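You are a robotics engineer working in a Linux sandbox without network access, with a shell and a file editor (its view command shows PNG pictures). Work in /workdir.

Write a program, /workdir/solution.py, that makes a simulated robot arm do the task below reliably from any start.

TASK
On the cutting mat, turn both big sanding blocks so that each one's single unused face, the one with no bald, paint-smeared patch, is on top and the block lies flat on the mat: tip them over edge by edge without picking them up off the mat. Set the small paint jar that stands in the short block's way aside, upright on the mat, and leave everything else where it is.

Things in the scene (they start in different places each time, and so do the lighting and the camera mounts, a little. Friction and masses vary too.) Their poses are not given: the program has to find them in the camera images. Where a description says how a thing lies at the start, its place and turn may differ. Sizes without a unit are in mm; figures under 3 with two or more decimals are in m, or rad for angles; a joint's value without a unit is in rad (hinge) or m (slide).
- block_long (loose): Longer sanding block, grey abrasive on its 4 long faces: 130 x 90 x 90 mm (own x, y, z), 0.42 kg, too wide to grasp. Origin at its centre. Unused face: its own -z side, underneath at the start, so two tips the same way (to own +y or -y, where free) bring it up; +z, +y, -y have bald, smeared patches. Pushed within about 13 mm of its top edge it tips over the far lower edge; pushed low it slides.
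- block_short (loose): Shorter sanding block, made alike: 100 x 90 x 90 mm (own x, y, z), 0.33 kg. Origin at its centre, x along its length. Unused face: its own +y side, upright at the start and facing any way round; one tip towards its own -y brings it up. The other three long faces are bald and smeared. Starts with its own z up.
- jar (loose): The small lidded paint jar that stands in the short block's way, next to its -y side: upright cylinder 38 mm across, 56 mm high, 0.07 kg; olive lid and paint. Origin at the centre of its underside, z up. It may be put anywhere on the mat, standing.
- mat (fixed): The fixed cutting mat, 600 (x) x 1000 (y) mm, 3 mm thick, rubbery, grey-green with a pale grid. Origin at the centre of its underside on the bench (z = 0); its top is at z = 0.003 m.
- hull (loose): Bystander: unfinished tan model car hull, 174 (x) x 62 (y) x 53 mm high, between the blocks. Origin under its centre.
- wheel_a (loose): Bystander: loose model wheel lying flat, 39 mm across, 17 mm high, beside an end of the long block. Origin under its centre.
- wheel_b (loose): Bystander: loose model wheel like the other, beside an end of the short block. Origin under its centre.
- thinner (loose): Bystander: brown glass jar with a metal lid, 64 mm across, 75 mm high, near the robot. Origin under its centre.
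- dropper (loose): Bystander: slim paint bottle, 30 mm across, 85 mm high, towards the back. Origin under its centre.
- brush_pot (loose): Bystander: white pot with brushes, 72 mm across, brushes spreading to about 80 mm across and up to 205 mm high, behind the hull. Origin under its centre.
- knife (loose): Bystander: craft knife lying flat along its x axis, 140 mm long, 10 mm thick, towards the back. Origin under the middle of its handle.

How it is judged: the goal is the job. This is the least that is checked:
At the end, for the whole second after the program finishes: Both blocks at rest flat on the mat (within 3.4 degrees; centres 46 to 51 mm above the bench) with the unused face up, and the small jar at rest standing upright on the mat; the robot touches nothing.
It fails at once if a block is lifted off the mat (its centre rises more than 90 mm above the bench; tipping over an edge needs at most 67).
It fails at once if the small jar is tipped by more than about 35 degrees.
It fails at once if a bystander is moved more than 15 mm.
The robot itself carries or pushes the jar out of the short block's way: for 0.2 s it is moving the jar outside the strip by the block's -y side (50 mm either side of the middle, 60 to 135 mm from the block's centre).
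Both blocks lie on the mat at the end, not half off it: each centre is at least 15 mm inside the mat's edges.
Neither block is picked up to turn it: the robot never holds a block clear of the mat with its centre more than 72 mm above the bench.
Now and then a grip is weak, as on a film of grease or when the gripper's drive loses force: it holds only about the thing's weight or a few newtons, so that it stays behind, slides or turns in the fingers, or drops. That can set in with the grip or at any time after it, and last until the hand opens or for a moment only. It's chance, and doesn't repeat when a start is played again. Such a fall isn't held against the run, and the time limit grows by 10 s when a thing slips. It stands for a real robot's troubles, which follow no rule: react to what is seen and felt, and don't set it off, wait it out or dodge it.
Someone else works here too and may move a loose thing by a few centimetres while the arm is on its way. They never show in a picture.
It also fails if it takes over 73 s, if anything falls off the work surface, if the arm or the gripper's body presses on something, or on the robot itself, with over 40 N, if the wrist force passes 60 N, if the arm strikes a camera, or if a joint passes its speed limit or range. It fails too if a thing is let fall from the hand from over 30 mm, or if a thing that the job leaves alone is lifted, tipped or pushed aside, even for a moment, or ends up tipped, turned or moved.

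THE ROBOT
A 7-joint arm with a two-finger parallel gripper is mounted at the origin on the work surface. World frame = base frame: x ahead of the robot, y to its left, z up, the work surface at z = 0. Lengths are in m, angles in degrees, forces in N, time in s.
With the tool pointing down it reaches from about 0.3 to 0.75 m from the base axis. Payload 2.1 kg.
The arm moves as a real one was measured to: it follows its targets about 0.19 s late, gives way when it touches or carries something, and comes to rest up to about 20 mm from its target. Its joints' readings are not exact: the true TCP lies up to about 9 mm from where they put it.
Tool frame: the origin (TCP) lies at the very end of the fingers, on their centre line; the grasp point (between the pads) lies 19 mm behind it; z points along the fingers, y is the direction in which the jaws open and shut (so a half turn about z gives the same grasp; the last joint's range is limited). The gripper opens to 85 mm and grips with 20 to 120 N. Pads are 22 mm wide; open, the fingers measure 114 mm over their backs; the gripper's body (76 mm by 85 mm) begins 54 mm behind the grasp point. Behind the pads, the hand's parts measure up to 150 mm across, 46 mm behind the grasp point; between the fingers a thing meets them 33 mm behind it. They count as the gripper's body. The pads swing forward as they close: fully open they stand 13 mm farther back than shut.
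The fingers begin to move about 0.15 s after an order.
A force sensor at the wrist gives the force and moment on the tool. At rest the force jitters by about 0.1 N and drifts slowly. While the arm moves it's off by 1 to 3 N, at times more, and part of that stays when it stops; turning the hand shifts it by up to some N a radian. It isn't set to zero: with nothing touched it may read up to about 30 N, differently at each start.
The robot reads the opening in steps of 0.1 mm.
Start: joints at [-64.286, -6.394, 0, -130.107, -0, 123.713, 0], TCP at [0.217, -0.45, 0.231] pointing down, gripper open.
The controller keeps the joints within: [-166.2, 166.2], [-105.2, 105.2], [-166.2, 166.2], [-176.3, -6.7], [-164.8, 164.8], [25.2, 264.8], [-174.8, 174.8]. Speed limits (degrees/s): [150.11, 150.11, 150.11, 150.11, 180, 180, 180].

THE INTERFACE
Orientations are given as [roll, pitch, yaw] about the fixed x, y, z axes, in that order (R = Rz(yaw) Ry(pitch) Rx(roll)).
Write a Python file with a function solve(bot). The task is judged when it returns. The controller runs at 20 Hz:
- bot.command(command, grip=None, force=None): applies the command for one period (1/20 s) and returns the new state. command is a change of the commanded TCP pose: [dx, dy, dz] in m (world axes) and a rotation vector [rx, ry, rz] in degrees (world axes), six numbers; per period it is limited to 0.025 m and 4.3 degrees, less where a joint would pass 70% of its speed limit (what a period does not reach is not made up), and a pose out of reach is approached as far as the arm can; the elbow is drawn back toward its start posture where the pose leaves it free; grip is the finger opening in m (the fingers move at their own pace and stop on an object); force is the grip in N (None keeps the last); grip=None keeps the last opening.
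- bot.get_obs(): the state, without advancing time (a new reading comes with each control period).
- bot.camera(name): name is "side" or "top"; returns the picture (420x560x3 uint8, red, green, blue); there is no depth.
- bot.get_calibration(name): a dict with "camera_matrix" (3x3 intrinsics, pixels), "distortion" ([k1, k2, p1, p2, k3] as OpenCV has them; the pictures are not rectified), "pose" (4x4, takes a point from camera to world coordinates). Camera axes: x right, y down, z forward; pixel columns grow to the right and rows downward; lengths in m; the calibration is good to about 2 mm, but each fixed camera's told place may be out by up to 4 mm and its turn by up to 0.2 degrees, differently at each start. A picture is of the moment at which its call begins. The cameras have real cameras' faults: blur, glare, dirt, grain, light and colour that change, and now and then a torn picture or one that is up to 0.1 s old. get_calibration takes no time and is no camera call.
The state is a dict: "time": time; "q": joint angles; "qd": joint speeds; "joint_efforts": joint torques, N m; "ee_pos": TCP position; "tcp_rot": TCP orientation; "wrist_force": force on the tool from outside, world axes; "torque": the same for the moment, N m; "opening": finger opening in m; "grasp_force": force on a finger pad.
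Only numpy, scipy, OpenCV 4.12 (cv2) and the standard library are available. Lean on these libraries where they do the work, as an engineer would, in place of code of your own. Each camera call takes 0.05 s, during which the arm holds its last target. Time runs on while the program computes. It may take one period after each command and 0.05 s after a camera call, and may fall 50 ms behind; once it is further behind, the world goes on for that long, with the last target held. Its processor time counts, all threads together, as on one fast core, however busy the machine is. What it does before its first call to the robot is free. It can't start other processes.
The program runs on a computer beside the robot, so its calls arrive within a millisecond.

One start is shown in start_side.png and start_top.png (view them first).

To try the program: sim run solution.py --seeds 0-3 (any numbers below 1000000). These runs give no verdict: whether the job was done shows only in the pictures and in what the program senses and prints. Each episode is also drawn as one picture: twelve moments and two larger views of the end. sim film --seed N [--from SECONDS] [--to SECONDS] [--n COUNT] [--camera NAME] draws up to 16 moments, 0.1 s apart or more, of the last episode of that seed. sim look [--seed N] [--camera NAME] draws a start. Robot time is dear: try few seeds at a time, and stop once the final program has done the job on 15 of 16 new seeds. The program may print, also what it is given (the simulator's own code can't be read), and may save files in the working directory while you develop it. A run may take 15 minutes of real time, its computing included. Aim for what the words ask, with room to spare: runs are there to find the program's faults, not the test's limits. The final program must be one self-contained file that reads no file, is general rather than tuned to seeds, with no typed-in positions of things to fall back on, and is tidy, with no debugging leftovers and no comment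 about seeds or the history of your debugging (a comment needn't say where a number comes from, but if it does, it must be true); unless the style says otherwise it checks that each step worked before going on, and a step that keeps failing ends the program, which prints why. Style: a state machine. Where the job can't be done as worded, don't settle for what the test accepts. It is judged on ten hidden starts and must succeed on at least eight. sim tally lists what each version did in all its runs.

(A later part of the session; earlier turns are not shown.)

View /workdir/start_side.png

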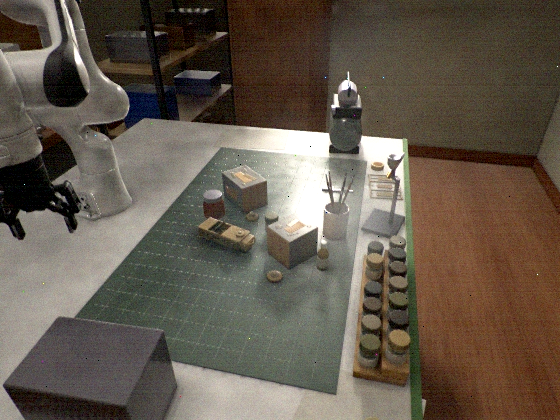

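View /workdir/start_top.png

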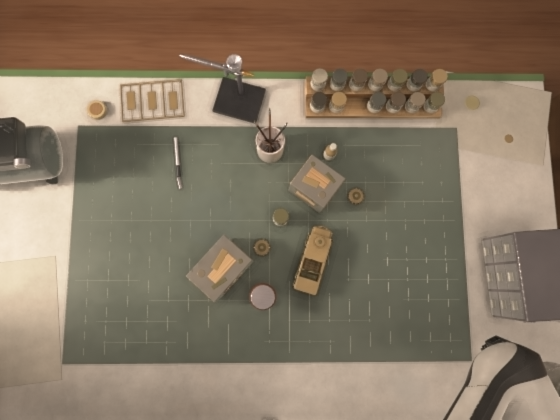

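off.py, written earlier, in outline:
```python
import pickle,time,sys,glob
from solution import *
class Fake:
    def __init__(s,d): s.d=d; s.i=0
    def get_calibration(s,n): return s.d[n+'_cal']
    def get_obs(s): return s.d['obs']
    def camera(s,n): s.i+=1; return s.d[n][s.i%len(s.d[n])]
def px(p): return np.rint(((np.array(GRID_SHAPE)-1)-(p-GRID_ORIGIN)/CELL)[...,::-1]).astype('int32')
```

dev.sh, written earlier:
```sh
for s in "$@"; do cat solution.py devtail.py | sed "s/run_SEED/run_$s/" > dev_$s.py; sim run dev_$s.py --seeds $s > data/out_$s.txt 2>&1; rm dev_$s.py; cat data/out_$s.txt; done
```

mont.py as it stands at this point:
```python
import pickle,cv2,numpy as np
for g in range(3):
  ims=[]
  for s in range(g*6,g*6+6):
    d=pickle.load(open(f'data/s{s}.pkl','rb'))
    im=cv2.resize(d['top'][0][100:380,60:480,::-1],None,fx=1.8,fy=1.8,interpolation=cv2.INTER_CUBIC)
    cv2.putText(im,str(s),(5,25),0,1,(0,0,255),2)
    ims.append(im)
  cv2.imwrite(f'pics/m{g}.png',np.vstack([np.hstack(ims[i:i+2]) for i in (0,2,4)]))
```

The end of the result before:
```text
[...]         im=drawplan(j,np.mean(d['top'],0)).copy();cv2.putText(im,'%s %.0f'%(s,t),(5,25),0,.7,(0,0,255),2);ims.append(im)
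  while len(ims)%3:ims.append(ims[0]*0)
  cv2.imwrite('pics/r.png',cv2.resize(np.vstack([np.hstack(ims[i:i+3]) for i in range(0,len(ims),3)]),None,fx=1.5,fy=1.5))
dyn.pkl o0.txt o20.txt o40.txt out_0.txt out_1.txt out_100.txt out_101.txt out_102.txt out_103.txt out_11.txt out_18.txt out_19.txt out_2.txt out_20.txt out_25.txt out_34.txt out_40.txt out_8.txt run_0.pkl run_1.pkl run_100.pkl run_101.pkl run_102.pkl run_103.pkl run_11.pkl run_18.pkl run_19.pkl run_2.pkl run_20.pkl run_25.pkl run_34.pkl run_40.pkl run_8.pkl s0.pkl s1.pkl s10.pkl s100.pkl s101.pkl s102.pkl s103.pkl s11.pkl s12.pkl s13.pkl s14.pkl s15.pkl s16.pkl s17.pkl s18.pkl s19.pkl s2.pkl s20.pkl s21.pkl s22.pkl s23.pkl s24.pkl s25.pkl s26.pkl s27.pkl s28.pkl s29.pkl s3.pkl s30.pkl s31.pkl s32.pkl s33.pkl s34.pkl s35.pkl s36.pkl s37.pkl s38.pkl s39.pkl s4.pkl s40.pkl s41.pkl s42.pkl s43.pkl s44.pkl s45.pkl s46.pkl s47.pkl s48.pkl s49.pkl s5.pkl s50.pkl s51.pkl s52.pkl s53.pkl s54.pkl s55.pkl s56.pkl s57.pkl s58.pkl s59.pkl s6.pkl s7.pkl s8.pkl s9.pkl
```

```bash
cd /workdir && sed -n 350,405p solution.py; cat dev.sh cap.py; nproc
cat > all.py <<'E'
from off import *
import multiprocessing as mp
S=list(range(60))+[100,101,102,103]
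def one(s):
    d=pickle.load(open(f'data/s{s}.pkl','rb'));j=Job(Fake(d));t0=time.time()
    j.survey();t1=time.time()
    try:j.choose()
    except Setback as e: print(s,e)
    t2=time.time()
    txt='%d %.2f %.2f '%(s,t1-t0,t2-t1)+' '.join('%s%s:%.1f'%(p.block.name[0],'T' if p.tips else 'S%d'%round(p.distance*1000),p.cost) for p in j.pushes)+' | %s %s'%(j.carry.grip_z,j.carry.lift)
    im=drawplan(j,np.mean(d['top'],0)).copy();cv2.putText(im,str(s),(5,25),0,1,(0,0,255),2)
    return txt,im,sum(not p.tips for p in j.pushes)
if __name__=='__main__':
    R=mp.Pool(4).map(one,S)
    for t,_,n in R:
        if n or '-v' in sys.argv or max(float(w.split(':')[1]) for w in t.split() if ':' in w)>.5: print(t)
    print(Counter(r[2] for r in R))
    ims=[r[1] for r in R]
    for k in range(4):cv2.imwrite(f'pics/m{k}.png',np.vstack([np.hstack(ims[i:i+4]) for i in range(16*k,16*k+16,4)]))
E
python3 all.py
```

View /workdir/pics/m3.png

```text
        match = (np.sum(weight * np.sqrt(strength / (strength + 0.7)), 1) / weight.sum(1)) ** 2
        return match, weight.sum(1) / np.sum(visible * length, 1)


def fit(score, pose, reach, turn):
    """The pose near `pose` with the highest score(poses, gap), coarse to fine, and that score."""
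    stages = [(reach, 0.005, turn, 0.12, 2.0), (0.005, 0.0025, 0.1, 0.035, 1.3),
              (0.002, 0.0007, 0.024, 0.012, 1.0)]
    for stage_reach, step, stage_turn, turn_step, gap in stages:
        moves = span(stage_reach, step)
        poses = pose + lattice(moves, moves, span(stage_turn if turn else 0, turn_step))
        scores = score(poses, gap)
        pose = poses[scores.argmax()]
    return pose, float(scores.max())


def fit_block(top, shape, pose, reach, turn):
    """Fit a block by its edges and by the grey rim of its top face."""
    inner = shape.corners - 0.006 * np.sign(shape.corners)
    rim = np.linspace(inner, np.roll(inner, 1, axis=0), 5, endpoint=False).reshape(-1, 2)

    def score(poses, gap):
        rim_match = top.sample_top(top.grey, shape, rim, poses).mean(1)
        return top.outline_match(shape, poses, gap)[0] * rim_match
    return fit(score, pose, reach, turn)


def fit_jar(top, shape, xy, reach):
    """Fit the jar by its edges and its lid, which is evenly olive where a wheel has a dark ring."""
    circle = unit(np.arange(8) * np.pi / 4)
    lid, around = np.vstack([0.007 * circle, 0.013 * circle]), 0.028 * circle

    def score(poses, gap):
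        colour = top.sample_top(top.colour, shape, lid, poses)
        outside = top.sample_top(top.colour, shape, around, poses)
        olive = colour[..., View.YELLOW].mean(1) - outside[..., View.YELLOW].max(1)
        light = colour[..., View.LIGHT]
        dark_ring = np.maximum(np.median(light[:, 8:] - light[:, :8], axis=1), 0)
        even = 1 / (1 + (dark_ring / 0.1) ** 2 + (light.std(1) / 0.4) ** 2)
        return top.outline_match(shape, poses, gap)[0] * np.clip(olive / 0.4, 0, 1) * even
    return fit(score, at(xy, 0.0), reach, 0)


def fit_outline(views, shape, xy, reach):
    """Fit a round shape by its edges alone, in all the views."""
    def score(poses, gap):
        return np.mean([view.outline_match(shape, poses, gap)[0] for view in views], axis=0)
    return fit(score, at(xy, 0.0), reach, 0)


def find_mat(top):
    """The mat's centre: where a rectangle of its size is darker and greener than its border."""
    plan = top.plan(top.colour[..., View.RED] + top.colour[..., View.LIGHT], MAT_Z)
    centre = []
    for axis, size in enumerate(MAT_SIZE):
        slope = np.median(ndimage.gaussian_filter1d(plan, 1.0, axis, order=1), axis=1 - axis)
for s in "$@"; do cat solution.py devtail.py | sed "s/run_SEED/run_$s/" > dev_$s.py; sim run dev_$s.py --seeds $s > data/out_$s.txt 2>&1; rm dev_$s.py; cat data/out_$s.txt; done
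import numpy as np, pickle, time, os, glob
def solve(bot):
    d={'obs':bot.get_obs()}
    for c in ('top','side'):
        d[c+'_cal']=bot.get_calibration(c)
        d[c]=[bot.camera(c) for _ in range(5)]
    k=int(abs(d['top_cal']['pose'][0][3])*1e7)
    pickle.dump(d,open('data/c_%d_%d.pkl'%(time.time()*1000,k),'wb'))
4
5 1.29 0.69 sS20:1.1 sT:0.0 lT:0.0 lT:0.0 | 0.021 0.012
10 1.29 0.68 sT:0.0 lS70:1.6 lT:0.3 lS90:1.7 lT:0.3 | 0.021 0.012
18 1.32 0.61 sT:0.4 lS60:1.1 lT:0.1 lT:0.0 | 0.021 0.012
19 1.24 0.76 sS20:2.7 sT:2.1 lT:0.0 lT:0.0 | 0.021 0.012
20 1.32 0.71 sT:0.5 lS60:1.1 lT:0.1 lS90:1.2 lT:0.1 | 0.021 0.012
21 1.30 0.67 sT:0.0 lS30:1.1 lT:0.0 lT:0.0 | 0.021 0.012
24 1.15 0.72 sT:0.0 lT:0.0 lT:1.0 | 0.021 0.012
32 1.37 0.75 sT:0.0 lT:0.0 lS110:1.2 lT:0.0 | 0.021 0.012
38 1.26 0.64 sT:0.0 lT:0.0 lT:0.8 | 0.021 0.012
40 1.27 0.80 sT:0.0 lT:0.5 lT:1.6 | 0.021 0.025
43 1.25 0.60 sT:0.0 lT:0.0 lS40:1.1 lT:0.0 | 0.021 0.012
49 1.33 0.47 sT:0.0 lS40:1.1 lT:0.0 lT:0.0 | 0.021 0.012
51 1.14 0.71 sT:1.0 lT:0.0 lT:0.0 | 0.021 0.012
57 1.26 0.64 sT:0.0 lS30:1.1 lT:0.0 lT:0.0 | 0.021 0.012
58 1.24 0.75 sT:1.0 lT:0.0 lT:0.0 | 0.021 0.012
101 1.30 1.29 lS40:1.1 lS150:2.3 lT:3.2 lS50:7.0 lT:0.2 sT:0.0 | 0.047 0.012
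102 1.31 0.61 sT:0.0 lS50:1.1 lT:0.0 lT:0.0 | 0.021 0.012
103 1.25 0.63 sS100:1.5 sT:0.3 lT:0.0 lT:0.3 | 0.021 0.012
Counter({0: 51, 1: 10, 2: 2, 3: 1})
```

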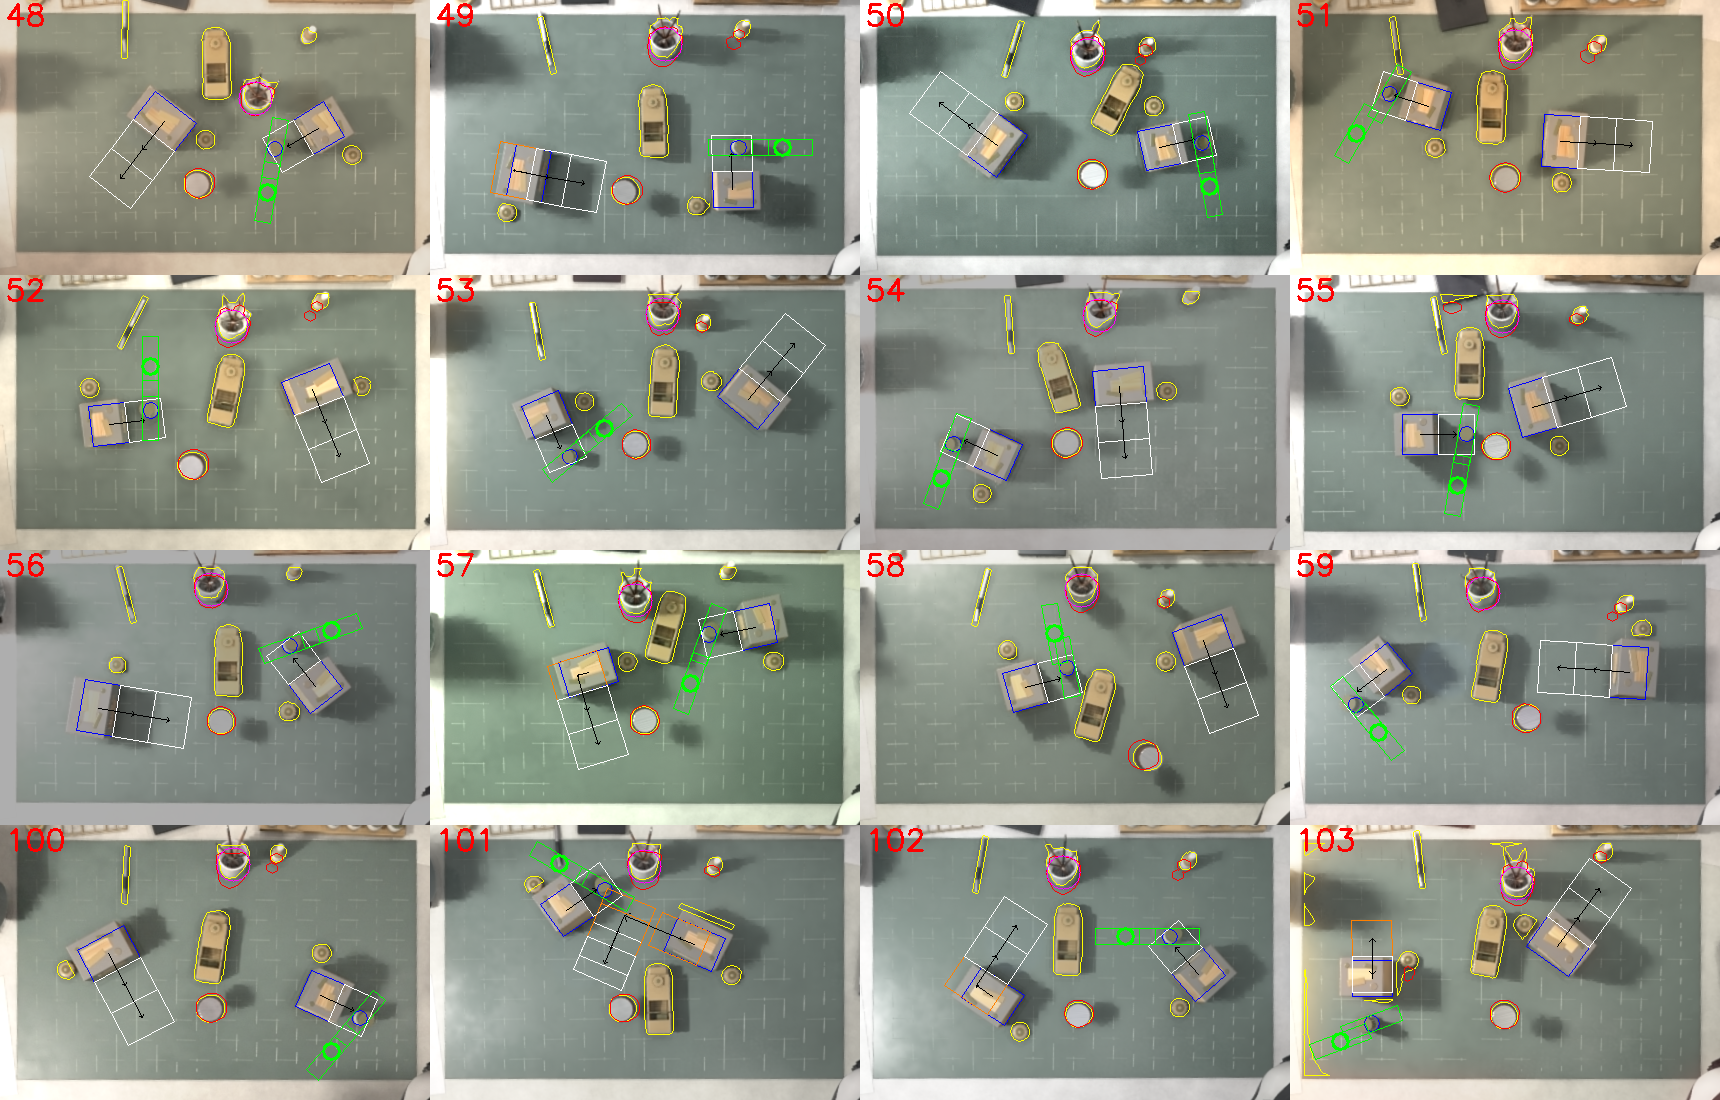

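```bash
cd /workdir && cat > blob.py <<'E'
from off import *
import multiprocessing as mp
S=list(range(60))+[100,101,102,103]
def one(s):
    d=pickle.load(open(f'data/s{s}.pkl','rb'));j=Job(Fake(d));j.survey()
    top=j.views[0];things=j.things
    hidden = np.max([top.silhouette(thing) for thing in things] + [1 - top.clear], axis=0)
    shown = 1 - cv2.dilate(hidden, np.ones((7, 7), np.uint8))
    mat = Thing("mat", Prism.box(*(MAT_SIZE - 0.02), 0.0), at(j.bystanders.mat, 0.0))
    searched = shown * top.silhouette(mat)
    red = cv2.blur(top.red, (3, 3))
    grad=cv2.morphologyEx(red,cv2.MORPH_GRADIENT,np.ones((5,5),np.uint8))
    lg=cv2.morphologyEx(top.colour[...,2].copy(),cv2.MORPH_GRADIENT,np.ones((5,5),np.uint8))
    labels, count = ndimage.label((red > 0.5) & (searched > 0))
    out=[]
    inner=cv2.erode(searched,np.ones((5,5),np.uint8))>0
    for k in range(1,count+1):
        m=labels==k
        if m.sum()<30 or (red[m]>.7).sum()<8: continue
        e=m&~ndimage.binary_erosion(m|(searched==0))&inner
        out.append((s,m.sum(),np.percentile(red[m],90),np.median(grad[e]) if e.any() else 0,np.median(lg[e]) if e.any() else 0,*np.argwhere(m).mean(0)))
    pickle.dump((top,j.things,j.bystanders.mat),open(f'/tmp/t{s}.pkl','wb'))
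    return out
if __name__=='__main__':
    R=sum(mp.Pool(4).map(one,S),[])
    R.sort(key=lambda r:r[3])
    for r in R[:50]:print('%d n=%d red %.2f grad %.2f lgrad %.2f at %d %d'%r)
    print(len(R))
    ims=[]
    for s in (101,103,55,19):
        top,_,_=pickle.load(open(f'/tmp/t{s}.pkl','rb'))
        d=top.camera.bot.d
        ims.append(np.vstack([np.mean(d['top'],0)[...,::-1].astype('uint8'),cv2.cvtColor(np.clip(top.red*120+30,0,255).astype('uint8'),8)]))
    cv2.imwrite('pics/b.png',np.hstack(ims))
E
python3 blob.py
```

View /workdir/pics/b.png

```text
103 n=690 red 0.98 grad 0.17 lgrad 0.10 at 315 81
103 n=141 red 0.75 grad 0.21 lgrad 0.05 at 125 89
4 n=67 red 0.72 grad 0.25 lgrad 0.18 at 134 103
103 n=117 red 0.84 grad 0.32 lgrad 0.32 at 156 85
103 n=134 red 0.90 grad 0.37 lgrad 0.26 at 191 83
21 n=139 red 0.73 grad 0.46 lgrad 1.81 at 151 184
3 n=149 red 0.75 grad 0.49 lgrad 2.14 at 140 208
53 n=771 red 2.21 grad 0.49 lgrad 1.39 at 133 282
6 n=107 red 0.73 grad 0.51 lgrad 1.80 at 146 161
54 n=780 red 2.39 grad 0.53 lgrad 1.17 at 137 297
103 n=161 red 0.82 grad 0.54 lgrad 2.41 at 137 192
29 n=70 red 0.84 grad 0.55 lgrad 2.22 at 135 201
27 n=85 red 0.73 grad 0.55 lgrad 1.81 at 129 215
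43 n=51 red 0.74 grad 0.56 lgrad 2.75 at 129 190
11 n=746 red 1.12 grad 0.56 lgrad 0.61 at 155 290
6 n=48 red 0.74 grad 0.56 lgrad 1.08 at 172 174
39 n=495 red 0.77 grad 0.57 lgrad 1.91 at 274 269
52 n=107 red 0.70 grad 0.57 lgrad 2.01 at 151 194
39 n=134 red 0.89 grad 0.57 lgrad 0.70 at 158 340
11 n=171 red 1.04 grad 0.57 lgrad 0.43 at 293 142
22 n=570 red 0.80 grad 0.58 lgrad 1.35 at 292 275
38 n=899 red 1.11 grad 0.58 lgrad 1.01 at 137 297
56 n=684 red 1.84 grad 0.59 lgrad 1.11 at 139 263
56 n=531 red 0.77 grad 0.59 lgrad 1.29 at 270 278
1 n=551 red 0.99 grad 0.59 lgrad 1.41 at 300 268
59 n=745 red 1.56 grad 0.60 lgrad 1.58 at 141 245
4 n=207 red 0.82 grad 0.61 lgrad 2.15 at 150 198
31 n=208 red 0.77 grad 0.61 lgrad 2.42 at 158 194
11 n=514 red 0.84 grad 0.62 lgrad 0.85 at 277 292
55 n=126 red 0.78 grad 0.62 lgrad 2.61 at 140 212
13 n=578 red 1.06 grad 0.62 lgrad 1.55 at 292 302
36 n=583 red 1.07 grad 0.63 lgrad 1.32 at 293 258
44 n=551 red 0.88 grad 0.63 lgrad 1.36 at 300 260
16 n=556 red 1.06 grad 0.63 lgrad 1.25 at 293 271
47 n=556 red 0.88 grad 0.64 lgrad 1.60 at 261 257
102 n=538 red 0.85 grad 0.64 lgrad 1.65 at 293 275
103 n=1098 red 2.00 grad 0.65 lgrad 1.28 at 145 284
2 n=93 red 0.78 grad 0.65 lgrad 3.08 at 138 176
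33 n=98 red 0.85 grad 0.65 lgrad 2.17 at 127 203
103 n=73 red 0.97 grad 0.66 lgrad 1.45 at 271 153
5 n=44 red 0.79 grad 0.66 lgrad 1.71 at 155 184
12 n=567 red 0.91 grad 0.66 lgrad 1.35 at 273 251
46 n=54 red 0.79 grad 0.66 lgrad 2.16 at 153 204
4 n=881 red 2.10 grad 0.66 lgrad 1.49 at 149 304
41 n=847 red 1.71 grad 0.67 lgrad 1.36 at 137 288
55 n=534 red 0.84 grad 0.67 lgrad 1.94 at 264 266
13 n=734 red 1.68 grad 0.68 lgrad 1.61 at 139 289
33 n=867 red 2.12 grad 0.68 lgrad 1.75 at 136 283
10 n=617 red 2.12 grad 0.69 lgrad 1.54 at 131 274
32 n=132 red 0.80 grad 0.69 lgrad 2.19 at 143 185
421
```

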